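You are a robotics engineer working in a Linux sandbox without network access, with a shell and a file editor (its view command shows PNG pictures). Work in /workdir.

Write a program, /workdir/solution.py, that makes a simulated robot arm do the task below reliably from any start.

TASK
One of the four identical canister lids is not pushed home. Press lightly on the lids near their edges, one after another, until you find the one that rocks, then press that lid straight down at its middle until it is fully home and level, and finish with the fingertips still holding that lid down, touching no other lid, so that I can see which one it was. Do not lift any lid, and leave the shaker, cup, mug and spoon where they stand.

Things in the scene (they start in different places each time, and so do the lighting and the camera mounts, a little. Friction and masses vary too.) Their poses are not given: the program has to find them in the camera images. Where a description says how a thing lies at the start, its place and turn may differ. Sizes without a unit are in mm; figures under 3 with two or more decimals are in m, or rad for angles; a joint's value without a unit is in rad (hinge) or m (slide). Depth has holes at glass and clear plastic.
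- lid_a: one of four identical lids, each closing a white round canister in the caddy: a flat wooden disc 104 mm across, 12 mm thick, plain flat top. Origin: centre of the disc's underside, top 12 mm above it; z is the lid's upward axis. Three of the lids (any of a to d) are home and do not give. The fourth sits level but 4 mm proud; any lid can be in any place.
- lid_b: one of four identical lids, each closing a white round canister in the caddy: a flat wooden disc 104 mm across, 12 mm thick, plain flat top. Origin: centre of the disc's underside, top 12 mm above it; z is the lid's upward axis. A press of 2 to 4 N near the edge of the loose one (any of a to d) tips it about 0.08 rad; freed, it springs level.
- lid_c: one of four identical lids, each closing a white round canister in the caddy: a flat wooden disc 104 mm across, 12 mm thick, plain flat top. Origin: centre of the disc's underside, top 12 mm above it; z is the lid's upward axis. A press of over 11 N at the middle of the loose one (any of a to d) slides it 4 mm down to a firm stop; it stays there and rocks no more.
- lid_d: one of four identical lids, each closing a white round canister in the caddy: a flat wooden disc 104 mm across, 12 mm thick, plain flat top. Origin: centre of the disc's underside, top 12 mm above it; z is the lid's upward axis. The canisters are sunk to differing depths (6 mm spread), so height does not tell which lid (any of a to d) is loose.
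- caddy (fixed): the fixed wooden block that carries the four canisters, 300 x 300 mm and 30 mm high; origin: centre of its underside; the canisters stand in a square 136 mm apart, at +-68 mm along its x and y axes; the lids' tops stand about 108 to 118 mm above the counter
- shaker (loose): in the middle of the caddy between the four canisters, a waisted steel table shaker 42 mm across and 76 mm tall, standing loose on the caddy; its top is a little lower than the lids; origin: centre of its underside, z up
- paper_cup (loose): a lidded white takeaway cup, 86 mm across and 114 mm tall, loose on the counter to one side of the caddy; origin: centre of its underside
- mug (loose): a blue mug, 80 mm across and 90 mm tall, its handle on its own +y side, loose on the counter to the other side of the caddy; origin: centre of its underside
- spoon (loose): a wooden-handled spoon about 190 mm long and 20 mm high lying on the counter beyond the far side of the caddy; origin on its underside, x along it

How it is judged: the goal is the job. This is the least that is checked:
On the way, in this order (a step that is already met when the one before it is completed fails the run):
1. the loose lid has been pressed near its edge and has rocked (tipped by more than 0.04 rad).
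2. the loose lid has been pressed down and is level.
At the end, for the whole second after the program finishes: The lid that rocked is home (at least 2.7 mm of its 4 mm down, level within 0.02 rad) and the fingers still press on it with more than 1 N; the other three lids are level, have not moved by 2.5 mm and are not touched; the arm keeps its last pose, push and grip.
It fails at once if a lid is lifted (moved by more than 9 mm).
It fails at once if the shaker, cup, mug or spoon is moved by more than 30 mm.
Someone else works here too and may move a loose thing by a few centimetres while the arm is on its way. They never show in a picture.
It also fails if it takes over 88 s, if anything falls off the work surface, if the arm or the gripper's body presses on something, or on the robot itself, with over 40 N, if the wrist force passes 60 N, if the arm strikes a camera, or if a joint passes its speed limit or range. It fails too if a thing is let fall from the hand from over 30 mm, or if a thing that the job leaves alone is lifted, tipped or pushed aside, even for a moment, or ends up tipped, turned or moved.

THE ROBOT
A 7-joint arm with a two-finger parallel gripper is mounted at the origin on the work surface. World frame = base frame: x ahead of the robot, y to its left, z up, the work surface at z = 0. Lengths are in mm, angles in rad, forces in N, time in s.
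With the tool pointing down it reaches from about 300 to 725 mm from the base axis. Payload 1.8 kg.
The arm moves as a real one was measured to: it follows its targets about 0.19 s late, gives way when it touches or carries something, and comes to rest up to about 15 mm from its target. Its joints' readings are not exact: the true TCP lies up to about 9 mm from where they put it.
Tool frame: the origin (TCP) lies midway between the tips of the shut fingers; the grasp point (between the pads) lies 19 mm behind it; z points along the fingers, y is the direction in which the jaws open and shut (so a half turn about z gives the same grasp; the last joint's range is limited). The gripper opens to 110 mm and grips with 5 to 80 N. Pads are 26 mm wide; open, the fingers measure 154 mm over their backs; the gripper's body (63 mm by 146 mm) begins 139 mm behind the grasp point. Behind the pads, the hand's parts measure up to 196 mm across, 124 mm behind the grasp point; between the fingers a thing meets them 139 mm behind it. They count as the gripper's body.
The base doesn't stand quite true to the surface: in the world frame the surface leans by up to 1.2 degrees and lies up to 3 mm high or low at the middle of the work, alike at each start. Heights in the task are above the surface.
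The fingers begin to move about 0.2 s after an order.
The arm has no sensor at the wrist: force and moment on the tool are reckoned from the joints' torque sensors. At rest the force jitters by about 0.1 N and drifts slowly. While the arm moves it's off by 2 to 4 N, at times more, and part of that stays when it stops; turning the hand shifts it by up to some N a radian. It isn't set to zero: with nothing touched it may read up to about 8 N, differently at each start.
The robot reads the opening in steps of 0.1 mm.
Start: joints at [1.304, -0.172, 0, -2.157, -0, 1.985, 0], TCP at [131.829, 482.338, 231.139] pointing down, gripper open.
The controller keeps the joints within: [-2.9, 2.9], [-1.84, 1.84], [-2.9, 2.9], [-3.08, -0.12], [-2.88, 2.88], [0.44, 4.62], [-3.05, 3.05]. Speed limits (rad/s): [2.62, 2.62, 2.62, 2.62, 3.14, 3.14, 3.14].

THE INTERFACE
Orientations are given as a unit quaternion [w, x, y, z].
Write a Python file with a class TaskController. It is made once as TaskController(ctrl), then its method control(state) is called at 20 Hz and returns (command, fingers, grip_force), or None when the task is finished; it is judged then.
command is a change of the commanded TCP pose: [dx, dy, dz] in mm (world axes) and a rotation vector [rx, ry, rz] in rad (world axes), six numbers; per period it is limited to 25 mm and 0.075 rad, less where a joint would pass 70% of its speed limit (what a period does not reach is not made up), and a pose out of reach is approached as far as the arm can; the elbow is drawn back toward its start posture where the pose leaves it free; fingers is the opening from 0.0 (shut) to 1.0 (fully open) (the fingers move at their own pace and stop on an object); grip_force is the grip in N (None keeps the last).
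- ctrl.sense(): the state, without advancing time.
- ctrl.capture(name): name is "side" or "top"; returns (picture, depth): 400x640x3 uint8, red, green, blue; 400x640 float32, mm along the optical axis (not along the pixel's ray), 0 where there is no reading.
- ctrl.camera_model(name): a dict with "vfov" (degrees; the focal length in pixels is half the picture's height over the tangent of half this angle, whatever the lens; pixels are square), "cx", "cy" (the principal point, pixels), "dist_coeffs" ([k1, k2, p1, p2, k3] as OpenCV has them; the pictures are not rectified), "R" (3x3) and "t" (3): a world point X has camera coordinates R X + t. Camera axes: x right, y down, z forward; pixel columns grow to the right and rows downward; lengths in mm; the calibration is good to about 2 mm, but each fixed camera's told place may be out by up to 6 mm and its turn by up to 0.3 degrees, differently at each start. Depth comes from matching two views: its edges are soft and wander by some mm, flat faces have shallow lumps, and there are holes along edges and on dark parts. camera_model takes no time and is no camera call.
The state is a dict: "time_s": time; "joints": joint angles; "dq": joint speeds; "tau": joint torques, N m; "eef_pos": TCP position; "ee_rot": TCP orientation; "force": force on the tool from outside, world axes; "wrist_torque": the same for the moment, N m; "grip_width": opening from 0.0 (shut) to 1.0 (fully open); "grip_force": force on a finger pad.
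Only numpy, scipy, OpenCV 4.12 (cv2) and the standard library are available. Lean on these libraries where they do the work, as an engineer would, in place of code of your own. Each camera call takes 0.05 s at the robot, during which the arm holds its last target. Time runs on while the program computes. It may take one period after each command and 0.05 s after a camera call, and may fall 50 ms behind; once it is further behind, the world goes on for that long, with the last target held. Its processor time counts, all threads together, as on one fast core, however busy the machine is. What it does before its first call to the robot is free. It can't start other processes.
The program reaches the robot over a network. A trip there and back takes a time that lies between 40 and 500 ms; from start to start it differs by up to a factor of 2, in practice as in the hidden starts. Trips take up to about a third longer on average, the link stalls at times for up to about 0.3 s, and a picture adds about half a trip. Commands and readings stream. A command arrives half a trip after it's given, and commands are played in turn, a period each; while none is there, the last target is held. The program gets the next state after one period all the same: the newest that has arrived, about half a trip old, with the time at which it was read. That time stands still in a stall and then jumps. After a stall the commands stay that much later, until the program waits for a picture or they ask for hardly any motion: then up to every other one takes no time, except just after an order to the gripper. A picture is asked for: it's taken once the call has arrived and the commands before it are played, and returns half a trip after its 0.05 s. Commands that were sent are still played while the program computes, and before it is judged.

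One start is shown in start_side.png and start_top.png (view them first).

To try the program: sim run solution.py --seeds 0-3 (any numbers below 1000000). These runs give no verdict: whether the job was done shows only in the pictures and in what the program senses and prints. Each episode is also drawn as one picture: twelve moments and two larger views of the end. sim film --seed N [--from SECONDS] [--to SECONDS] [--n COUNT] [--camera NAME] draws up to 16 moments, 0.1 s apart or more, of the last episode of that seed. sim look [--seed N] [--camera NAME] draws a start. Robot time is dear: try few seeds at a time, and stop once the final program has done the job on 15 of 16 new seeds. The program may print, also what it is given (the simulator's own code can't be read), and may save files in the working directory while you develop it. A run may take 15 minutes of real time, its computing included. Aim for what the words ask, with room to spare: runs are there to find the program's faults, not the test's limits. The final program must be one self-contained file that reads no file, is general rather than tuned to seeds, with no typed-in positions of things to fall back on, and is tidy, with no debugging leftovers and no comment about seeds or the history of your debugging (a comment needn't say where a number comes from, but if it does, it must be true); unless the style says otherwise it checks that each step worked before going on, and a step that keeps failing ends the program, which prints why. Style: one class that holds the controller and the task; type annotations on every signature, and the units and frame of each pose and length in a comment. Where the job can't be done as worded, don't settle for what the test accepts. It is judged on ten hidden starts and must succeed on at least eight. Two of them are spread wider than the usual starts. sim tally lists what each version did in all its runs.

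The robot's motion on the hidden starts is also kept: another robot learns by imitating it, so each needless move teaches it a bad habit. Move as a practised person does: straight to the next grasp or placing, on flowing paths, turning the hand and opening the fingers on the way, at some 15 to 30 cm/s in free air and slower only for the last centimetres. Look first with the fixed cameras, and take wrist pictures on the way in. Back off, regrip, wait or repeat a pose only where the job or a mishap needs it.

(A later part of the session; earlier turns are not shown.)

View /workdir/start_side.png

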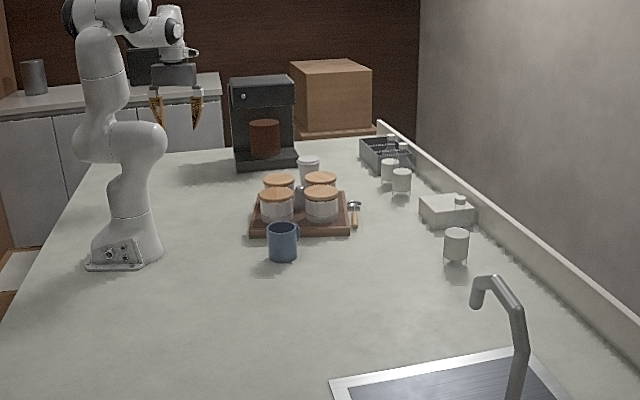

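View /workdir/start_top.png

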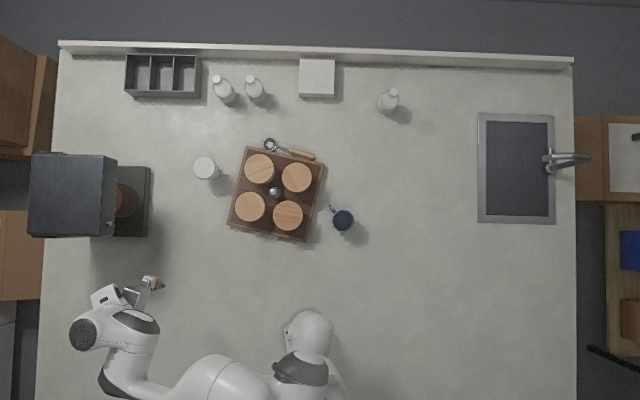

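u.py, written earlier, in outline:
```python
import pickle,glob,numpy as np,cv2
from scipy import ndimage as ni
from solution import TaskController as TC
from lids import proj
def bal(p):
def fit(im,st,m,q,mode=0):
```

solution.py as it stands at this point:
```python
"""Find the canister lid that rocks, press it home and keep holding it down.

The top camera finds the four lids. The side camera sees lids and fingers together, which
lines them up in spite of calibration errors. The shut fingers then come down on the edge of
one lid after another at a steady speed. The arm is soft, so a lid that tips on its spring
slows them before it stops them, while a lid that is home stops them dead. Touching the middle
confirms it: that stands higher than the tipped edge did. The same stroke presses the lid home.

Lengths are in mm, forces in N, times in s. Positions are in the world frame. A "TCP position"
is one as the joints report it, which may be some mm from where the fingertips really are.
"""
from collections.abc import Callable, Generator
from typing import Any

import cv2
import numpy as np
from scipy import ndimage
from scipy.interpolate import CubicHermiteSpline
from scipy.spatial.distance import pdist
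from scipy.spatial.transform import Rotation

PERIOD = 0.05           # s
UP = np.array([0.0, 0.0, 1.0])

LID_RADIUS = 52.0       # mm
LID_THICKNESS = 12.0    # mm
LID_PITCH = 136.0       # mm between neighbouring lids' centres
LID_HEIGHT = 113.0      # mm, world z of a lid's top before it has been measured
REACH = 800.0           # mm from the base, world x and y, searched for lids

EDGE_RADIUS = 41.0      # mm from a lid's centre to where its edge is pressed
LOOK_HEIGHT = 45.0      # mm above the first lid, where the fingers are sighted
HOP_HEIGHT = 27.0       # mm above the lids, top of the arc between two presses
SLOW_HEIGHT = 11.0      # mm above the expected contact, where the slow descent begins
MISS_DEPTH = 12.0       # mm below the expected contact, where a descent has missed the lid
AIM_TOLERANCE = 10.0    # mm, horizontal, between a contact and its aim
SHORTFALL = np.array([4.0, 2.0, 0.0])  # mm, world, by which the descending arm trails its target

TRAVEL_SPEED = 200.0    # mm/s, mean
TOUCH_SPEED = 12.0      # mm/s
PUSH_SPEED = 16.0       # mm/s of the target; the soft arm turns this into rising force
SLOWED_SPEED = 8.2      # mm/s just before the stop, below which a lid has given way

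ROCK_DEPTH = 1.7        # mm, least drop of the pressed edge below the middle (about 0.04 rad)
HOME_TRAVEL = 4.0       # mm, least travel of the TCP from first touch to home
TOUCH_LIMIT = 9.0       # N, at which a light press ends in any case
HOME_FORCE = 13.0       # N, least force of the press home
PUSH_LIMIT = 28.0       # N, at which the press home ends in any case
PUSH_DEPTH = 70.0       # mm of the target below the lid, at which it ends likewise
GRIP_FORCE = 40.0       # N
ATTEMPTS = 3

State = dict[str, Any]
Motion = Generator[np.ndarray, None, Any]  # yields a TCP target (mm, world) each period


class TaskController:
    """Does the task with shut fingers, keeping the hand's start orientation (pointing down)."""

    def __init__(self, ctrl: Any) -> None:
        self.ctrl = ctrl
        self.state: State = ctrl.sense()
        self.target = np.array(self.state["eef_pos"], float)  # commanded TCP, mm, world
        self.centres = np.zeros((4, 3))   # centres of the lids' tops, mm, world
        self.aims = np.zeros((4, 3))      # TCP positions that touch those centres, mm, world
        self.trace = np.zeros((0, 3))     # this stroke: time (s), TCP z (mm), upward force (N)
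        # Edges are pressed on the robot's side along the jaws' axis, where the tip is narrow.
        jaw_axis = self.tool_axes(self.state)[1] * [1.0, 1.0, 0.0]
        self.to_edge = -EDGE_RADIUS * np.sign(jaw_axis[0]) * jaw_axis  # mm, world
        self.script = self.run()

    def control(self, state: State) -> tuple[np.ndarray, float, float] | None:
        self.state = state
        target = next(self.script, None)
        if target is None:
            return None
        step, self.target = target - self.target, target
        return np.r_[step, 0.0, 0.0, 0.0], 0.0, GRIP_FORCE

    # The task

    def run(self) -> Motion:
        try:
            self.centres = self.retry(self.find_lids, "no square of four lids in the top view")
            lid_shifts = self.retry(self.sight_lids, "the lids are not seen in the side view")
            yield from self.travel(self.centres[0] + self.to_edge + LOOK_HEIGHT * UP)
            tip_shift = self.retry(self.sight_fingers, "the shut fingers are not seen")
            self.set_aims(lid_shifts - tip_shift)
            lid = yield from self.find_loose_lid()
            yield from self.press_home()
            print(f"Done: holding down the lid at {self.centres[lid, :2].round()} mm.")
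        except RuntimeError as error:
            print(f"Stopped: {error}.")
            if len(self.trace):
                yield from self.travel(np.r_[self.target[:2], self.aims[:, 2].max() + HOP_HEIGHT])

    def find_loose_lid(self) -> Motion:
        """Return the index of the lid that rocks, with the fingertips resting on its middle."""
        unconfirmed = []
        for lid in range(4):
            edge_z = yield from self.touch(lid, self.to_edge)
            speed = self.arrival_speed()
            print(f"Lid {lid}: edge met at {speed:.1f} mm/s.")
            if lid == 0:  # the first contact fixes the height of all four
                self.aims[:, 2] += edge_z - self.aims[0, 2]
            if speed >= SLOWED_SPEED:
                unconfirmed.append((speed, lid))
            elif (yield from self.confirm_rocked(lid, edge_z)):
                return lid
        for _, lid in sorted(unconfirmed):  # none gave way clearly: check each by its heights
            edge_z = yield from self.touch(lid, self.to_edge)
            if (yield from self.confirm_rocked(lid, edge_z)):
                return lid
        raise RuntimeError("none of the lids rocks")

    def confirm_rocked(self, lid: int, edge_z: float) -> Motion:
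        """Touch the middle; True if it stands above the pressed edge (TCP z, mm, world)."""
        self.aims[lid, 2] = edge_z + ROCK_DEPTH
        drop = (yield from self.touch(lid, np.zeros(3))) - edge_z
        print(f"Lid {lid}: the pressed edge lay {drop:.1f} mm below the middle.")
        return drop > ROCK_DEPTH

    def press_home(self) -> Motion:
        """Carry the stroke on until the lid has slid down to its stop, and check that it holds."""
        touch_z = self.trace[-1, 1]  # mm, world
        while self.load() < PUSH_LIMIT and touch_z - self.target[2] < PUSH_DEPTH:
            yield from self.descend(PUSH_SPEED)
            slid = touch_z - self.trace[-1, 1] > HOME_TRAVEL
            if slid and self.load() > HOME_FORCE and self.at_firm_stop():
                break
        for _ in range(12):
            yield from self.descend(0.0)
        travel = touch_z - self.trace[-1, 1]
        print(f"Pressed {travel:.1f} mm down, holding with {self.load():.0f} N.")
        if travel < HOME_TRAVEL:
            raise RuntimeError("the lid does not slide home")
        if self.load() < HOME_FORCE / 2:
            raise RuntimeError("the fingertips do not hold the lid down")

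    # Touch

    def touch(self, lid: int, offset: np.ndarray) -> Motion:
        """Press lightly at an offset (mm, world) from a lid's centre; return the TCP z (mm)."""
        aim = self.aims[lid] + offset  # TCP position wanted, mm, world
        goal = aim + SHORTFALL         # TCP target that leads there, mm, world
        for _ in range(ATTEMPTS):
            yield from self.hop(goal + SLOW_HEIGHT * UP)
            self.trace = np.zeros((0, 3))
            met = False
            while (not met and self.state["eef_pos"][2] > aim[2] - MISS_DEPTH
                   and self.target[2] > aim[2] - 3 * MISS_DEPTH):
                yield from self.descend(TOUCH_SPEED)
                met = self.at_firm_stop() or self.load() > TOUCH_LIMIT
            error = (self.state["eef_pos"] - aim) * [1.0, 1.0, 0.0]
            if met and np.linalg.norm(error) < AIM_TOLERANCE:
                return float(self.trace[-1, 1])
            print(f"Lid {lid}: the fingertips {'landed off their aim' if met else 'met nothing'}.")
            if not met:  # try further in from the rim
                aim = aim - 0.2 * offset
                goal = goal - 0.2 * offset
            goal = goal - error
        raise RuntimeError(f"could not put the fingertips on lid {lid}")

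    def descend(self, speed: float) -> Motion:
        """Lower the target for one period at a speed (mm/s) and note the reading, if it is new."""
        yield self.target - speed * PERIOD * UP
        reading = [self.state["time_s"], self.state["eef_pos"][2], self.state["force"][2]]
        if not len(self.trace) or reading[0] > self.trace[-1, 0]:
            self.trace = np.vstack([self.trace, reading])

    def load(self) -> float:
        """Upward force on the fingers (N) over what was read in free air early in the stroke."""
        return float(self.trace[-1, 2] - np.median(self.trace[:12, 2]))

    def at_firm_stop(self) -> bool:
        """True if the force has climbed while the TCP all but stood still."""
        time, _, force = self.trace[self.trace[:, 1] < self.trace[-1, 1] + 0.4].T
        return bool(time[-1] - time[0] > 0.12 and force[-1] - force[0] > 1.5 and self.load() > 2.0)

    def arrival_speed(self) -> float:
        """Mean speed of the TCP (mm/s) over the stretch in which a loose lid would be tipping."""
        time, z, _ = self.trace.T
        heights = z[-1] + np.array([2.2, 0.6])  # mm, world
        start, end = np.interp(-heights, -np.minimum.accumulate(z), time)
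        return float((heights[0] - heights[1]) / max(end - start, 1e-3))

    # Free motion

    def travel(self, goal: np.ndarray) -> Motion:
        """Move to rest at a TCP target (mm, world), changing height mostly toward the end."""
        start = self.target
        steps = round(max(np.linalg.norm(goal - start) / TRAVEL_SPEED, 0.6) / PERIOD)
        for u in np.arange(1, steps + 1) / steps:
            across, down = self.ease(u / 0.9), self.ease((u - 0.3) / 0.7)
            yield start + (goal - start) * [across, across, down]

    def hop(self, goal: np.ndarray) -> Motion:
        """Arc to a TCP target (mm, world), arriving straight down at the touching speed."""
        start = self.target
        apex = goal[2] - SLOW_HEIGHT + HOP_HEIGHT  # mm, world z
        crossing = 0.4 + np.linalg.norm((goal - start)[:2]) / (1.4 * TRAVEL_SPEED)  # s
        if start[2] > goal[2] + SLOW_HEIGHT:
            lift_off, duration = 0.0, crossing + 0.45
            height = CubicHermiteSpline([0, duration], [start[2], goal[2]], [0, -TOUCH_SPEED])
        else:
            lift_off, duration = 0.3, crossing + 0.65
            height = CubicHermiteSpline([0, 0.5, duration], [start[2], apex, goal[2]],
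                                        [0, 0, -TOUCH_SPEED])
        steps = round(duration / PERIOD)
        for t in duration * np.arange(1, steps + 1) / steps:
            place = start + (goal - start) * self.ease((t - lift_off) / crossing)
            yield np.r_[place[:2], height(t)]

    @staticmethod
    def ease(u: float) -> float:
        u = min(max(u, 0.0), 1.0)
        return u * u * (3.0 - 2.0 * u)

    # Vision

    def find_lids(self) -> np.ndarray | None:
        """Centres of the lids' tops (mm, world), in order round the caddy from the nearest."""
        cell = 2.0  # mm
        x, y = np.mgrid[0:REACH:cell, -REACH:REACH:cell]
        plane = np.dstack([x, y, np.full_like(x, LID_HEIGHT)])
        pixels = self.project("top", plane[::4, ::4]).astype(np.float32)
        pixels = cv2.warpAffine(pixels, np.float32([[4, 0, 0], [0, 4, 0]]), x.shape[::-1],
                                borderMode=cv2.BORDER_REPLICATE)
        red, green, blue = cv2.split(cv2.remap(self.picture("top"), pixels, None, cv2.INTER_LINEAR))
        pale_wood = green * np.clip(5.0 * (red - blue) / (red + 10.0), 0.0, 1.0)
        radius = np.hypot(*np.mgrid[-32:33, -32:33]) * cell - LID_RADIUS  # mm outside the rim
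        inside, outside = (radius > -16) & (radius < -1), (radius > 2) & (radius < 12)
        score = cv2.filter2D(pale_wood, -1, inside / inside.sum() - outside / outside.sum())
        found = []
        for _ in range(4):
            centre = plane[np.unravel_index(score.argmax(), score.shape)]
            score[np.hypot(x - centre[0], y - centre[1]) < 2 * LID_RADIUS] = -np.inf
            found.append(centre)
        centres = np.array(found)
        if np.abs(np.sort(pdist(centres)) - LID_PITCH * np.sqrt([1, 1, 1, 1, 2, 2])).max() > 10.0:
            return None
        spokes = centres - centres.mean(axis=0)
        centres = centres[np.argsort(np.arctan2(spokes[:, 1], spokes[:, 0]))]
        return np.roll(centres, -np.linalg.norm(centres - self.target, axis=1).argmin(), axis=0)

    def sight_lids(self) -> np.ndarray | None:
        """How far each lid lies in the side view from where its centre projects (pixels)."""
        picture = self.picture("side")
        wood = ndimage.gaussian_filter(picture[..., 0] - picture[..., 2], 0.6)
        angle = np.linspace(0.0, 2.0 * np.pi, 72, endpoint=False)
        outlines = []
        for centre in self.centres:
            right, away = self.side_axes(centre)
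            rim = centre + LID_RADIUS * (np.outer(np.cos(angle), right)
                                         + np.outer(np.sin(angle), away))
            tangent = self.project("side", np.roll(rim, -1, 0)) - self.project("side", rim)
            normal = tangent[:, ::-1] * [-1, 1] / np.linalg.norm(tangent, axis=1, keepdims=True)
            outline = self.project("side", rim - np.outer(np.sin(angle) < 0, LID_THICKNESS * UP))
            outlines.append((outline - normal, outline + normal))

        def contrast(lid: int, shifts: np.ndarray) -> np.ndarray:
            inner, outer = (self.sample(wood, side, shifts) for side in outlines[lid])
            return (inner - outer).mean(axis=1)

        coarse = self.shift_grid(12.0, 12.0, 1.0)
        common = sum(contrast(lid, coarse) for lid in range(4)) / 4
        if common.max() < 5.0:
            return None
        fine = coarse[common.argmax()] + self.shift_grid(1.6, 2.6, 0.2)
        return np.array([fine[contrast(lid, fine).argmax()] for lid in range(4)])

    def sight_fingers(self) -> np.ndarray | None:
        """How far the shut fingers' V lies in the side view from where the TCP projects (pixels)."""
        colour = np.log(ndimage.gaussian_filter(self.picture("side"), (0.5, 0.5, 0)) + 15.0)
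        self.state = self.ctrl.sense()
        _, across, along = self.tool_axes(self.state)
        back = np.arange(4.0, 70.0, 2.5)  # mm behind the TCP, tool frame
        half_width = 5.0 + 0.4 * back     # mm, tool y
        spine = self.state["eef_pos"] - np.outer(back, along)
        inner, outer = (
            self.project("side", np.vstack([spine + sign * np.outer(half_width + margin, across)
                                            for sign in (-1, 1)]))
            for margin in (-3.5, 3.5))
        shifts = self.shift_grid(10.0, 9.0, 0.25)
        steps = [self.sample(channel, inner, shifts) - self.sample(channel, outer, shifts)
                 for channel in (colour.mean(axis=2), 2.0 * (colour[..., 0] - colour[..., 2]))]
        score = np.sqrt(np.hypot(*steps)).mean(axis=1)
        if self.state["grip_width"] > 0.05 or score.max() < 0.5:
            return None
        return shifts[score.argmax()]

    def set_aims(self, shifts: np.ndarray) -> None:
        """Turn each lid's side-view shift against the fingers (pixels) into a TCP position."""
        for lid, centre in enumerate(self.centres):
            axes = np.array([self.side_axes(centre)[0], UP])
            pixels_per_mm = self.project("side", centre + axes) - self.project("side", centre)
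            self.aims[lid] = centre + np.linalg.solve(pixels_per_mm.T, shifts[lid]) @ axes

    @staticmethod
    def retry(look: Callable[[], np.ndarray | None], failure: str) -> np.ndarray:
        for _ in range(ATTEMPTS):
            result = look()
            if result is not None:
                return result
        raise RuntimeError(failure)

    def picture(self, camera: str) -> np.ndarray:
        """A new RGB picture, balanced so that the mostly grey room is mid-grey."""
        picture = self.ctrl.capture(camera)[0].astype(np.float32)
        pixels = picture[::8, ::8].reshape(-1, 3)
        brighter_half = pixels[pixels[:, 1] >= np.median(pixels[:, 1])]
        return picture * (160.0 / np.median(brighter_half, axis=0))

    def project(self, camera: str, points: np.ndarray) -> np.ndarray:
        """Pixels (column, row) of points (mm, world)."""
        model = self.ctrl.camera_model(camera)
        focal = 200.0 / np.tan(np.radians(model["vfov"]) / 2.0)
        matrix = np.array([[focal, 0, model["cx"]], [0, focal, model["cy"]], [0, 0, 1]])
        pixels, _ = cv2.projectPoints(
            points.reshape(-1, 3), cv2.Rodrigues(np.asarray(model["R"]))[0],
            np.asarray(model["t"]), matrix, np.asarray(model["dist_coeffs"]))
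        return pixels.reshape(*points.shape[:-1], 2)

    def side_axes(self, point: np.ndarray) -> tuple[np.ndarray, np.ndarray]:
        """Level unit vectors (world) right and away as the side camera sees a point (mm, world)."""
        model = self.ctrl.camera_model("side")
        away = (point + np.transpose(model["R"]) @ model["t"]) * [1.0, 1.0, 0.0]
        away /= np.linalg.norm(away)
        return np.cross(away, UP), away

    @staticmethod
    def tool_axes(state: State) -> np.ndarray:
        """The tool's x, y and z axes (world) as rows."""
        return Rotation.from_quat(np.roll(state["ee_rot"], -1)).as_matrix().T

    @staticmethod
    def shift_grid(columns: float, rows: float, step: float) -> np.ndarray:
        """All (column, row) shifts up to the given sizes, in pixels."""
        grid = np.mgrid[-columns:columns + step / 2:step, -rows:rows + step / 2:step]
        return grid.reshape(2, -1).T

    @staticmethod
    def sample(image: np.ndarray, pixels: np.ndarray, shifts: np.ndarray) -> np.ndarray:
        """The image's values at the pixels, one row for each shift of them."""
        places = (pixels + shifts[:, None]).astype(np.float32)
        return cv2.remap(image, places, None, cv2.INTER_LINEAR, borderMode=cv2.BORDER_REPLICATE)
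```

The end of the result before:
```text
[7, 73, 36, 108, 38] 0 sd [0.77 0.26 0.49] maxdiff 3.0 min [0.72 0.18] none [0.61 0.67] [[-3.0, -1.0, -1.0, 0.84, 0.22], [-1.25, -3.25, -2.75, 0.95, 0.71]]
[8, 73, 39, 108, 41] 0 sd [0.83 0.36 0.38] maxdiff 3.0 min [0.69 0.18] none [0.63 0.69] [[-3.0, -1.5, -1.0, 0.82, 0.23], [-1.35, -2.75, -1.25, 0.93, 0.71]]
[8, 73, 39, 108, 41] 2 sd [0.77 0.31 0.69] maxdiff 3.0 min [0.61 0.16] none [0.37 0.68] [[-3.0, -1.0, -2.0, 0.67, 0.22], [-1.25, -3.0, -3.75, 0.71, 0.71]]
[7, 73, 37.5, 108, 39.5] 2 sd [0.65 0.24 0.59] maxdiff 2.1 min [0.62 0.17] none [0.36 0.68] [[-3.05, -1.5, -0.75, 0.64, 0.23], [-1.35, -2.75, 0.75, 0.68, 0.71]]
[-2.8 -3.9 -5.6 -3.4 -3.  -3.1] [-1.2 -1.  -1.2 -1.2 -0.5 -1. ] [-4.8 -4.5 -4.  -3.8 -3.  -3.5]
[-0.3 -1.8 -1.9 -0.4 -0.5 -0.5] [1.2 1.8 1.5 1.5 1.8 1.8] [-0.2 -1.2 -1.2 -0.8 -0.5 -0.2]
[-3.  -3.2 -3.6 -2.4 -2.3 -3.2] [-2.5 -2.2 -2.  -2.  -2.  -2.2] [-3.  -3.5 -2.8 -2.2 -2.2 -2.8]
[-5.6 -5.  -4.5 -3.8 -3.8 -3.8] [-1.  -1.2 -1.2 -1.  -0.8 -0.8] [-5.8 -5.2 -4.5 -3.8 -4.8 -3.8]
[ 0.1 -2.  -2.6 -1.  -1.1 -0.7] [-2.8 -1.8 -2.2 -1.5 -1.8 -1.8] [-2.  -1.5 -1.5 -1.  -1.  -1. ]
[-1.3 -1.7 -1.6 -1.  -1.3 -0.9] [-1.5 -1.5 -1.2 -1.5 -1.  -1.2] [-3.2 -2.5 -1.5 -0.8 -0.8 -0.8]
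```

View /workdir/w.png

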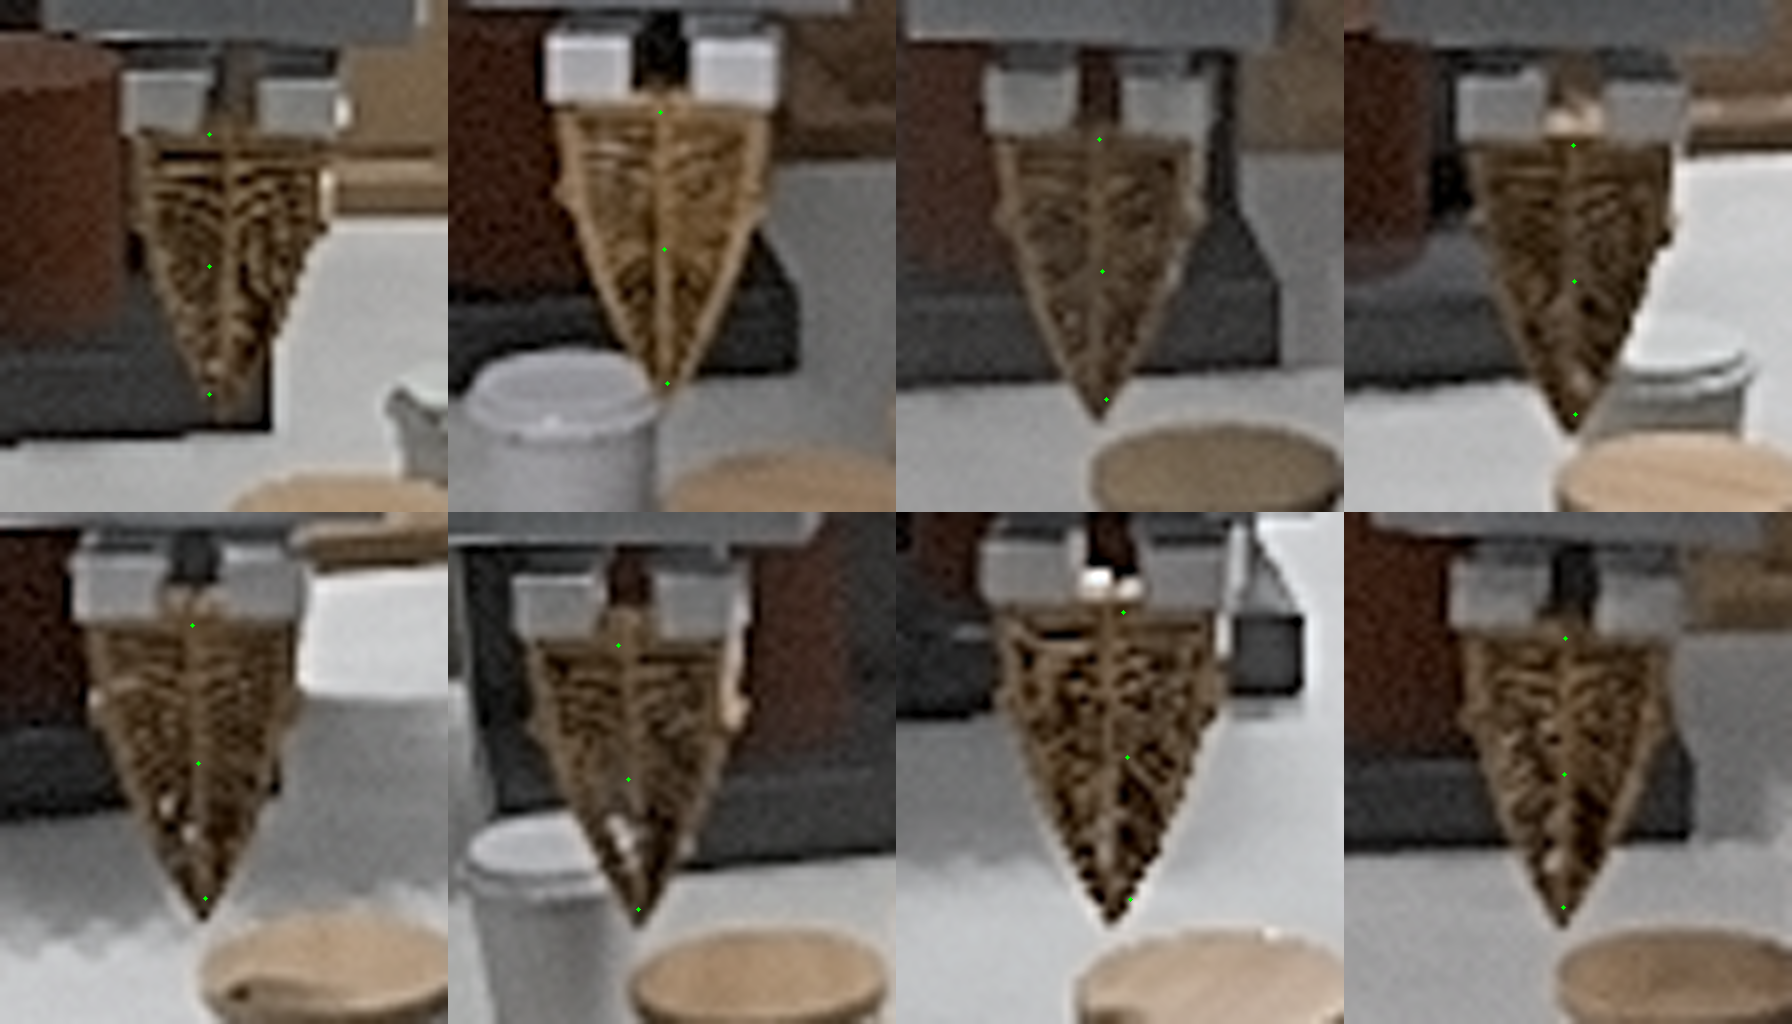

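```bash
cd /workdir; cat > u3.py <<'E'
from u import *
def ridge(im,st,m,s0):
    _,ac,al=TC.tool_axes(st);g=ni.gaussian_filter(np.log(im[...,0]+15),.5)
    b=np.arange(30,100,1.5);S=s0+TC.shift_grid(2.5,0,.1)
    l,c,r=[TC.sample(g,proj(m,st['eef_pos']-np.outer(b,al)+w*ac),S).mean(1) for w in(-6,0,6)]
    c=c-(l+r)/2;return S[c.argmax()],c.max()
for q in ([7,73,36,108,38],[8,73,39,108,41],[7,73,38,108,40],[9,73,40,108,42]):
    def both(d):
        s,sc,_=fit(*d,q,0);s2,c=ridge(*d,s);return np.r_[s2,s[0],sc,c]
    R=[np.array([both(d) for d in e]) for e in data];A=np.vstack(R)
    print(q,'sd',np.mean([r[:,:3].std(0) for r in R],0).round(2),'diff',(A[:,0]-A[:,2]).std().round(2),abs(A[:,0]-A[:,2]).max().round(1),'min',A[:,3:].min(0).round(2),'none',np.max([both(d)[3:] for d in none],0).round(2),[both(d).round(2).tolist() for d in H])
q=[7,73,38,108,40]
for e in data: r=np.array([both(d) for d in e]);print(r[:,0].round(1),r[:,2].round(1),r[:,1].round(1))
from solution import *
for f in sorted(glob.glob('old/e*.pkl')):
    log,pics,L,m=pickle.load(open(f,'rb'))
    class C:
        sense=lambda s:log[0][0];camera_model=lambda s,n:m[n];capture=lambda s,n:pics[0][1]
    T=TC(C());T.centres=np.c_[L,[113]*4];T.set_aims(T.sight_lids()-both((bal(pics[1][1][0]),pics[1][2],m['side']))[:2]);print(np.round([p[2]['eef_pos'][2] for p in pics[2:6]]-T.aims[:,2],1))
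E
python3 u3.py
```

```text
[7, 73, 36, 108, 38] sd [0.36 0.26 0.49] diff 0.42 1.2 min [0.72 0.13] none [0.61 0.16] [[-0.6, -1.0, -1.0, 0.84, 0.32], [-1.05, -3.25, -2.75, 0.95, 0.28]]
[8, 73, 39, 108, 41] sd [0.36 0.36 0.38] diff 0.32 0.8 min [0.69 0.13] none [0.63 0.1 ] [[-0.6, -1.5, -1.0, 0.82, 0.32], [-1.05, -2.75, -1.25, 0.93, 0.28]]
[7, 73, 38, 108, 40] sd [0.36 0.33 0.47] diff 0.35 1.0 min [0.71 0.13] none [0.62 0.17] [[-0.65, -1.5, -0.75, 0.84, 0.32], [-1.05, -3.0, -0.75, 0.9, 0.28]]
[9, 73, 40, 108, 42] sd [0.37 0.33 0.26] diff 0.42 1.1 min [0.67 0.13] none [0.63 0.1 ] [[-0.65, -1.5, -1.75, 0.8, 0.32], [-1.05, -3.0, -1.25, 0.96, 0.28]]
[-3.2 -3.6 -4.1 -3.  -2.7 -3.2] [-4.2 -4.  -4.  -3.  -3.  -2.8] [-2.  -1.  -1.2 -0.5 -0.5 -0.2]
[-0.6 -0.4 -0.8 -0.8 -0.5 -0.3] [-0.8 -1.2 -1.2 -0.8 -0.5 -0.2] [1.2 1.8 1.5 1.8 1.8 1.8]
[-2.8 -3.4 -3.2 -2.8 -2.3 -2.7] [-3.5 -3.2 -2.8 -2.5 -2.2 -3. ] [-2.5 -2.2 -1.5 -2.  -2.  -2.2]
[-4.7 -4.7 -4.2 -3.4 -3.7 -3.4] [-5.5 -5.  -4.8 -3.8 -4.  -3.8] [-1.8 -1.2 -1.2 -1.  -0.8 -0.8]
[-2.2 -1.9 -1.4 -0.9 -1.5 -1. ] [-2.2 -1.8 -1.2 -1.  -1.2 -1. ] [-2.5 -1.8 -1.8 -1.2 -1.8 -1.8]
[-1.4 -1.1 -1.4 -1.  -1.  -0.8] [-1.2 -1.5 -1.5 -0.8 -1.  -0.8] [-1.5 -1.5 -1.5 -1.5 -1.  -1.2]
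[7.9 9.2 6.5 7.1]
[3.7 3.4 1.7 3.3]
[5.5 5.5 6.9 5.2]
[6.4 6.9 4.2 6.2]
[7.6 8.1 9.2 5. ]
[ 2.6  4.3  4.  -1.4]
```

```bash
cd /workdir; python3 - <<'E'
s=open('solution.py').read()
def rep(a,b):
    global s
    assert s.count(a)==1,a
    s=s.replace(a,b)
i=s.index("    def sight_fingers");j=s.index("    def set_aims")
s=s[:i]+'''    def sight_fingers(self) -> np.ndarray | None:
        """How far the shut fingers lie in the side view from where the TCP projects (pixels)."""
        colour = np.log(ndimage.gaussian_filter(self.picture("side"), (0.5, 0.5, 0)) + 15.0)
        self.state = self.ctrl.sense()
        _, jaw_axis, finger_axis = self.tool_axes(self.state)

        def pixels(back: np.ndarray, across: np.ndarray) -> np.ndarray:
            """Pixels of points behind the TCP and along the jaws' axis (mm, tool frame)."""
            return self.project("side", self.state["eef_pos"] - np.outer(back, finger_axis)
                                + np.outer(across, jaw_axis))

        def outline(margin: float) -> np.ndarray:
            """Pixels along the fingers' flanks and roots, moved outward by a margin (mm)."""
            flank, root = np.arange(9.5, FINGER_BACK[-1], 2.5), np.arange(14.0, 38.0)
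            back = np.r_[flank, np.full_like(root, FINGER_BACK[-1] + margin)]
            across = np.r_[np.interp(flank, FINGER_BACK, FINGER_ACROSS) + margin, root]
            return np.vstack([pixels(back, across), pixels(back, -across)])

        shifts = self.shift_grid(10.0, 9.0, 0.25)
        steps = [self.sample(channel, outline(-3.5), shifts)
                 - self.sample(channel, outline(3.5), shifts)
                 for channel in (colour.mean(axis=2), 2.0 * (colour[..., 0] - colour[..., 2]))]
        score = np.sqrt(np.hypot(*steps)).mean(axis=1)
        if self.state["grip_width"] > 0.05 or score.max() < 0.5:
            return None
        # The bright seam between the pads gives the column more exactly, whatever lies behind.
        shifts = shifts[score.argmax()] + self.shift_grid(2.0, 0.0, 0.1)
        seam = np.arange(35.0, 105.0, 1.5)  # mm behind the TCP, tool frame
        left, middle, right = (
            self.sample(colour[..., 0], pixels(seam, np.full_like(seam, across)), shifts)
            for across in (-6.0, 0.0, 6.0))
        return shifts[(2.0 * middle - left - right).mean(axis=1).argmax()]

'''+s[j:]
rep("""searched for lids
""","""searched for lids
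FINGER_BACK = (5.5, 78.5, 113.5)    # mm behind the TCP, tool frame: corners of a finger's outline
FINGER_ACROSS = (8.0, 39.0, 41.0)   # mm along the jaws' axis, tool frame: the same corners
""")
rep("MISS_DEPTH = 12.0 ","SIGHT_MARGIN = 4.0      # mm added to the lids' heights until one has been touched\nMISS_DEPTH = 16.0 ")
rep("""shifts[lid]) @ axes
""","""shifts[lid]) @ axes
        self.aims += SIGHT_MARGIN * UP
""")
rep("np.array([4.0, 2.0, 0.0])","np.array([3.0, 2.0, 0.0])")
rep("ROCK_DEPTH = 1.7        # mm, least drop of the pressed edge below the middle (about 0.04 rad)","ROCK_DEPTH = 1.2        # mm, least drop of a loose lid's pressed edge below its middle")
rep("HOME_TRAVEL = 4.0 ","HOME_TRAVEL = 3.4 ")
rep("unconfirmed = []","arrivals = []")
rep("""            if speed >= SLOWED_SPEED:
                unconfirmed.append((speed, lid))
            elif (yield from self.confirm_rocked(lid, edge_z)):
                return lid
""","""            if speed < SLOWED_SPEED and (yield from self.confirm_rocked(lid, edge_z)):
                return lid
            arrivals.append((abs(speed - TOUCH_SPEED), lid))
""")
rep("""        for _, lid in sorted(unconfirmed):  # none gave way clearly: check each by its heights
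""","""        # None gave way clearly: compare edge and middle on each, the most suspect first.
        for _, lid in sorted(arrivals, reverse=True):
""")
open('solution.py','w').write(s)
E
mv data/r* data/h* old/; cat solution.py wrap.txt > dbg.py; sim run dbg.py --seeds 111-112 | grep -v drawn
sed 's/^SLOWED_SPEED = 8.2/SLOWED_SPEED = 0.0/' solution.py > fb.py; sim run fb.py --seeds 110 | grep -v drawn
```

```text
seed 111: ran (21.89 s, 0.12 s of it while the program computed)
  peaks (forces smoothed over 0.04 s; joint_speed as a share of its limit): {'wrist_N': 19.57, 'joint_speed': 0.29}
  printed:
       t 7.2 err [ 3.4 -2.  -5.4] load 2.7
    Lid 0: edge met at 12.1 mm/s.
       t 10.6 err [-0.  -1.7  0.7] load 3.1
    Lid 1: edge met at 10.2 mm/s.
       t 14.6 err [ 1.8 -2.4 -3.2] load 4.2
    Lid 2: edge met at 5.2 mm/s.
       t 17.7 err [-0.7 -2.2  2.1] load 4.3
    Lid 2: the pressed edge lay 3.3 mm below the middle.
    Pressed 5.2 mm down, holding with 21 N.
    Done: holding down the lid at [684. 122.] mm.
seed 112: ran (20.98 s, 0.05 s of it while the program computed)
  peaks (forces smoothed over 0.04 s; joint_speed as a share of its limit): {'wrist_N': 22.24, 'joint_speed': 0.28}
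  printed:
       t 6.6 err [ 3.3 -2.   2.4] load 4.3
    Lid 0: edge met at 12.2 mm/s.
       t 9.8 err [1.9 3.3 1.8] load 3.4
    Lid 1: edge met at 11.0 mm/s.
       t 13.5 err [ 2.7 -0.5  0.8] load 3.6
    Lid 2: edge met at 5.3 mm/s.
       t 16.4 err [-1.3  1.   2.5] load 2.3
    Lid 2: the pressed edge lay 3.7 mm below the middle.
    Pressed 5.7 mm down, holding with 20 N.
    Done: holding down the lid at [644.  38.] mm.
2 run
seed 110: ran (28.32 s, 0.05 s of it while the program computed)
  peaks (forces smoothed over 0.04 s; joint_speed as a share of its limit): {'wrist_N': 20.48, 'joint_speed': 0.24}
  printed:
    Lid 0: edge met at 12.0 mm/s.
    Lid 1: edge met at 5.8 mm/s.
    Lid 2: edge met at 10.2 mm/s.
    Lid 3: edge met at 11.2 mm/s.
    Lid 1: the pressed edge lay 3.3 mm below the middle.
    Pressed 5.3 mm down, holding with 19 N.
    Done: holding down the lid at [500. -56.] mm.
1 run
```

```bash
cd /workdir; sim run solution.py --seeds 200-215 > final.log; grep -v -e drawn -e printed final.log | sed 's/(forces smoothed.*limit)//' ; sim tally; awk 'length>100' solution.py
python3 - <<'E'
import re,cv2,numpy as np
fs=re.findall(r'picture: (\S+)',open('final.log').read())
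ims=[np.hstack([cv2.imread(f)[790:990,130:400],cv2.imread(f)[800:1000,790:1020]]) for f in fs]
cv2.imwrite('w.png',np.vstack([np.hstack(ims[i:i+4]) for i in range(0,16,4)]));print(fs[0])
import shutil;shutil.copy(fs[1],'v.png')
E
```

View /workdir/w.png

View /workdir/v.png

```text
seed 200: ran (25.37 s, 0.15 s of it while the program computed)
  peaks : {'wrist_N': 16.89, 'joint_speed': 0.23}
    Lid 0: edge met at 11.9 mm/s.
    Lid 1: edge met at 12.2 mm/s.
    Lid 2: edge met at 10.3 mm/s.
    Lid 3: edge met at 6.3 mm/s.
    Lid 3: the pressed edge lay 4.2 mm below the middle.
    Pressed 5.3 mm down, holding with 17 N.
    Done: holding down the lid at [ 676. -182.] mm.
seed 201: ran (21.17 s, 0.17 s of it while the program computed)
  peaks : {'wrist_N': 19.99, 'joint_speed': 0.29}
    Lid 0: edge met at 12.9 mm/s.
    Lid 1: edge met at 10.2 mm/s.
    Lid 2: edge met at 5.1 mm/s.
    Lid 2: the pressed edge lay 3.3 mm below the middle.
    Pressed 5.3 mm down, holding with 19 N.
    Done: holding down the lid at [646. -36.] mm.
seed 202: ran (14.28 s, 0.13 s of it while the program computed)
  peaks : {'wrist_N': 21.5, 'joint_speed': 0.21}
    Lid 0: edge met at 6.9 mm/s.
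    Lid 0: the pressed edge lay 3.3 mm below the middle.
    Pressed 5.2 mm down, holding with 21 N.
    Done: holding down the lid at [428.  -8.] mm.
seed 203: ran (21.07 s, 0.11 s of it while the program computed)
  peaks : {'wrist_N': 22.12, 'joint_speed': 0.26}
    Lid 0: edge met at 12.4 mm/s.
    Lid 1: edge met at 10.1 mm/s.
    Lid 2: edge met at 5.2 mm/s.
    Lid 2: the pressed edge lay 3.3 mm below the middle.
    Pressed 5.2 mm down, holding with 22 N.
    Done: holding down the lid at [ 580. -130.] mm.
seed 204: ran (17.12 s, 0.1 s of it while the program computed)
  peaks : {'wrist_N': 18.42, 'joint_speed': 0.22}
    Lid 0: edge met at 12.0 mm/s.
    Lid 1: edge met at 7.0 mm/s.
    Lid 1: the pressed edge lay 3.6 mm below the middle.
    Pressed 5.1 mm down, holding with 16 N.
    Done: holding down the lid at [ 470. -166.] mm.
seed 205: ran (20.6 s, 0.05 s of it while the program computed)
  peaks : {'wrist_N': 19.37, 'joint_speed': 0.27}
    Lid 0: edge met at 11.8 mm/s.
    Lid 1: edge met at 10.5 mm/s.
    Lid 2: edge met at 5.2 mm/s.
    Lid 2: the pressed edge lay 3.4 mm below the middle.
    Pressed 5.2 mm down, holding with 19 N.
    Done: holding down the lid at [ 606. -130.] mm.
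seed 206: ran (17.94 s, 0.14 s of it while the program computed)
  peaks : {'wrist_N': 22.25, 'joint_speed': 0.22}
    Lid 0: edge met at 12.1 mm/s.
    Lid 1: edge met at 5.5 mm/s.
    Lid 1: the pressed edge lay 2.4 mm below the middle.
    Pressed 4.8 mm down, holding with 20 N.
    Done: holding down the lid at [ 500. -150.] mm.
seed 207: ran (13.15 s, 0.12 s of it while the program computed)
  peaks : {'wrist_N': 20.9, 'joint_speed': 0.19}
    Lid 0: edge met at 6.7 mm/s.
    Lid 0: the pressed edge lay 3.5 mm below the middle.
    Pressed 5.2 mm down, holding with 20 N.
    Done: holding down the lid at [406. 110.] mm.
seed 208: ran (14.65 s, 0.06 s of it while the program computed)
  peaks : {'wrist_N': 22.7, 'joint_speed': 0.21}
    Lid 0: edge met at 6.6 mm/s.
    Lid 0: the pressed edge lay 3.6 mm below the middle.
    Pressed 5.4 mm down, holding with 21 N.
    Done: holding down the lid at [508.  36.] mm.
seed 209: ran (18.53 s, 0.12 s of it while the program computed)
  peaks : {'wrist_N': 22.66, 'joint_speed': 0.22}
    Lid 0: edge met at 12.0 mm/s.
    Lid 1: edge met at 6.7 mm/s.
    Lid 1: the pressed edge lay 4.1 mm below the middle.
    Pressed 5.5 mm down, holding with 21 N.
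    Done: holding down the lid at [ 562. -136.] mm.
seed 210: ran (17.78 s)
  peaks : {'wrist_N': 22.27, 'joint_speed': 0.21}
    Lid 0: edge met at 12.1 mm/s.
    Lid 1: edge met at 5.9 mm/s.
    Lid 1: the pressed edge lay 3.2 mm below the middle.
    Pressed 5.0 mm down, holding with 21 N.
    Done: holding down the lid at [492. -48.] mm.
seed 211: ran (22.84 s, 0.14 s of it while the program computed)
  peaks : {'wrist_N': 19.01, 'joint_speed': 0.25}
    Lid 0: edge met at 11.9 mm/s.
    Lid 1: edge met at 12.0 mm/s.
    Lid 2: edge met at 11.0 mm/s.
    Lid 3: edge met at 5.7 mm/s.
    Lid 3: the pressed edge lay 3.7 mm below the middle.
    Pressed 5.3 mm down, holding with 18 N.
    Done: holding down the lid at [584. 198.] mm.
seed 212: ran (14.16 s, 0.06 s of it while the program computed)
  peaks : {'wrist_N': 20.37, 'joint_speed': 0.23}
    Lid 0: edge met at 6.8 mm/s.
    Lid 0: the pressed edge lay 3.5 mm below the middle.
    Pressed 5.2 mm down, holding with 19 N.
    Done: holding down the lid at [ 454. -110.] mm.
seed 213: ran (23.14 s)
  peaks : {'wrist_N': 18.5, 'joint_speed': 0.32}
    Lid 0: edge met at 12.2 mm/s.
    Lid 1: edge met at 11.4 mm/s.
    Lid 2: edge met at 11.1 mm/s.
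    Lid 3: edge met at 7.0 mm/s.
    Lid 3: the pressed edge lay 4.5 mm below the middle.
    Pressed 5.4 mm down, holding with 18 N.
    Done: holding down the lid at [676. 182.] mm.
seed 214: ran (13.71 s, 0.07 s of it while the program computed)
  peaks : {'wrist_N': 21.19, 'joint_speed': 0.21}
    Lid 0: edge met at 6.4 mm/s.
    Lid 0: the pressed edge lay 3.4 mm below the middle.
    Pressed 5.3 mm down, holding with 19 N.
    Done: holding down the lid at [492.  66.] mm.
seed 215: ran (16.94 s, 0.05 s of it while the program computed)
  peaks : {'wrist_N': 20.0, 'joint_speed': 0.21}
    Lid 0: edge met at 12.1 mm/s.
    Lid 1: edge met at 5.8 mm/s.
    Lid 1: the pressed edge lay 3.5 mm below the middle.
    Pressed 5.1 mm down, holding with 20 N.
    Done: holding down the lid at [486. -98.] mm.
16 run
version 1, grab.py: 6 runs, on seeds 0-5; peak wrist force 0 N, highest fall 0 mm, largest shift of a thing to be left alone 0 mm
version 2, exp.py: 2 runs, on seeds 0-1; peak wrist force 13 N, highest fall 0 mm, largest shift of a thing to be left alone 0 mm
version 3, exp.py: 6 runs, on seeds 2-7; peak wrist force 24 N, highest fall 0 mm, largest shift of a thing to be left alone 0 mm
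version 4, dbg.py: 6 runs, on seeds 8-13; peak wrist force 21 N, highest fall 0 mm, largest shift of a thing to be left alone 0 mm
version 5, dbg.py: 6 runs, on seeds 14-19; peak wrist force 23 N, highest fall 0 mm, largest shift of a thing to be left alone 0 mm
version 6, solution.py: 16 runs, on seeds 100-115; peak wrist force 25 N, highest fall 0 mm, largest shift of a thing to be left alone 0 mm
version 7, dbg.py: 2 runs, on seeds 111-112; peak wrist force 22 N, highest fall 0 mm, largest shift of a thing to be left alone 0 mm
version 8, dbg.py: 2 runs, on seeds 111-112; peak wrist force 22 N, highest fall 0 mm, largest shift of a thing to be left alone 0 mm
version 9, fb.py: 1 runs, on seeds 110; peak wrist force 20 N, highest fall 0 mm, largest shift of a thing to be left alone 0 mm
version 10, solution.py as it stands: 16 runs, on seeds 200-215; peak wrist force 23 N, highest fall 0 mm, largest shift of a thing to be left alone 0 mm
/workdir/pics/film_63_200.png
```

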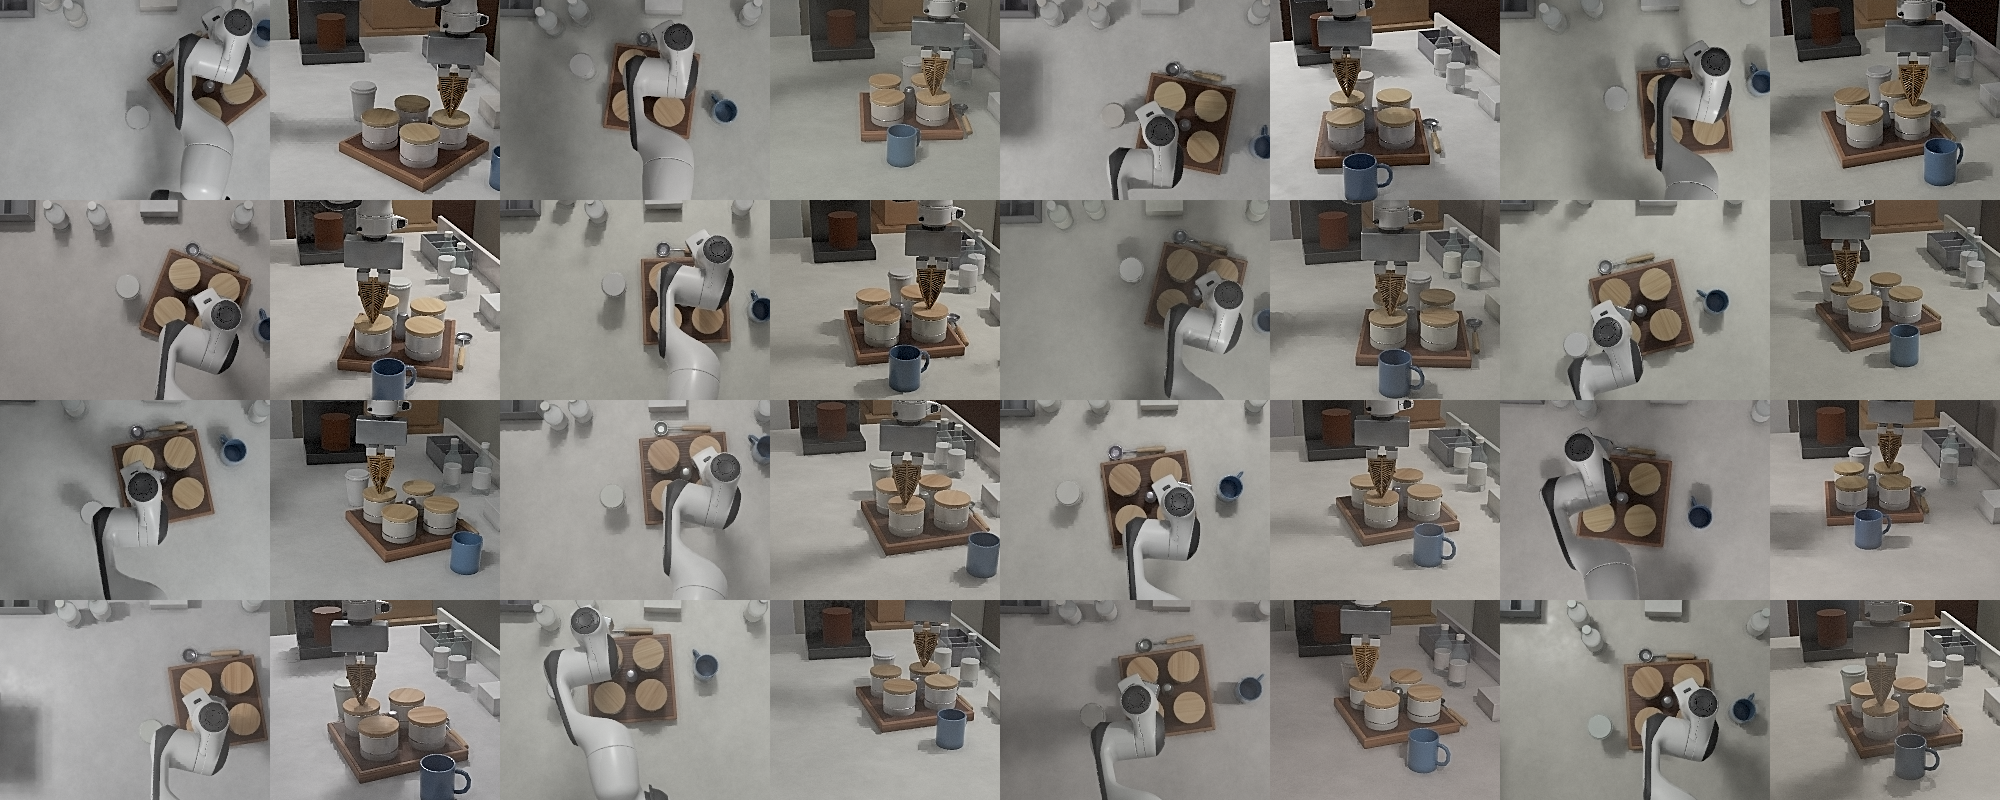

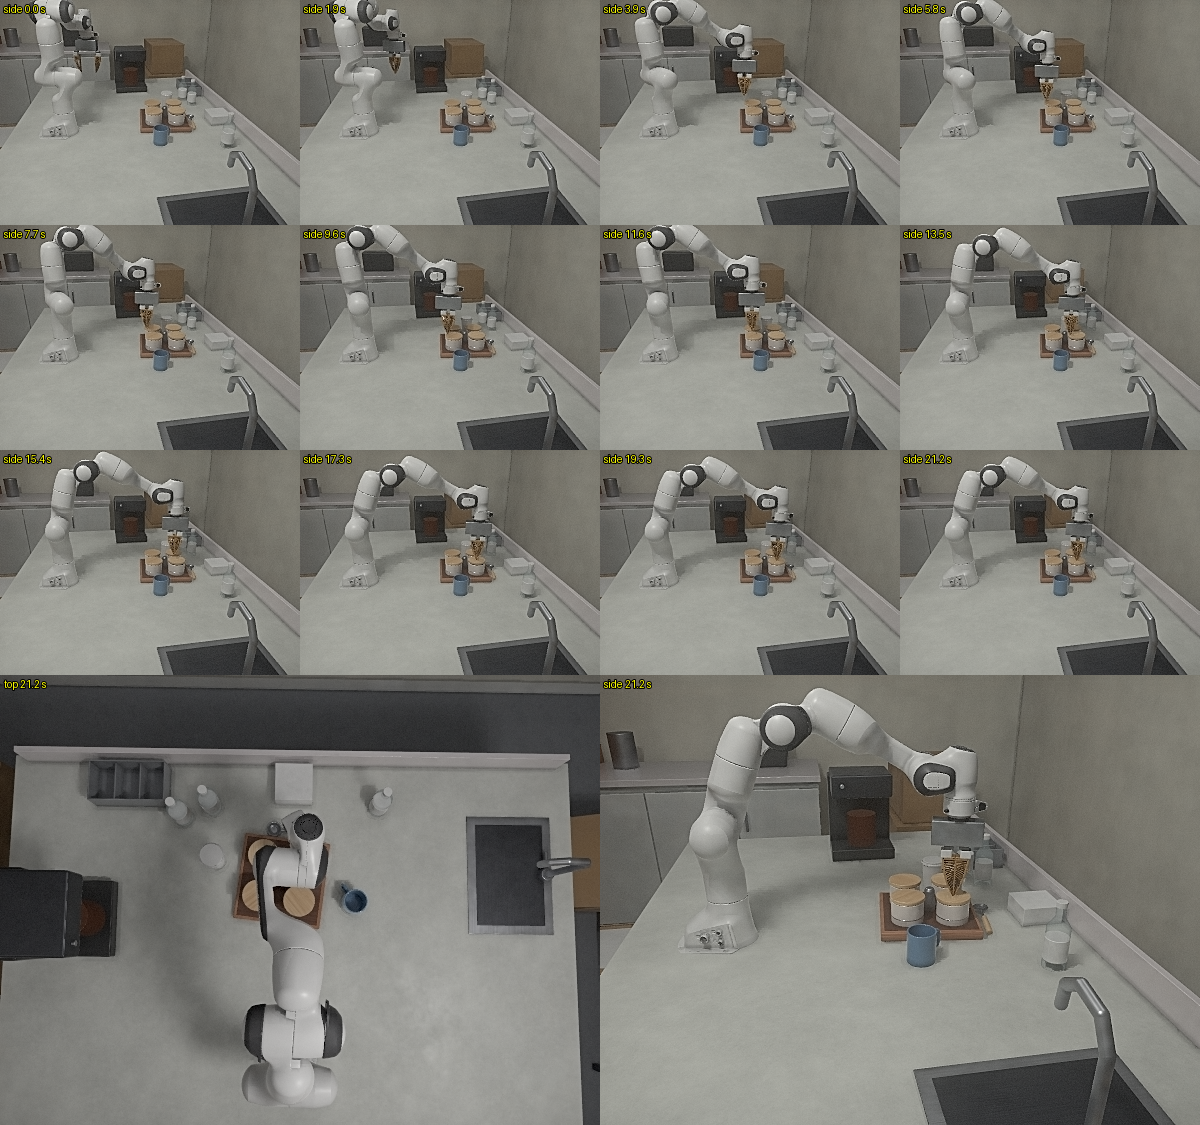

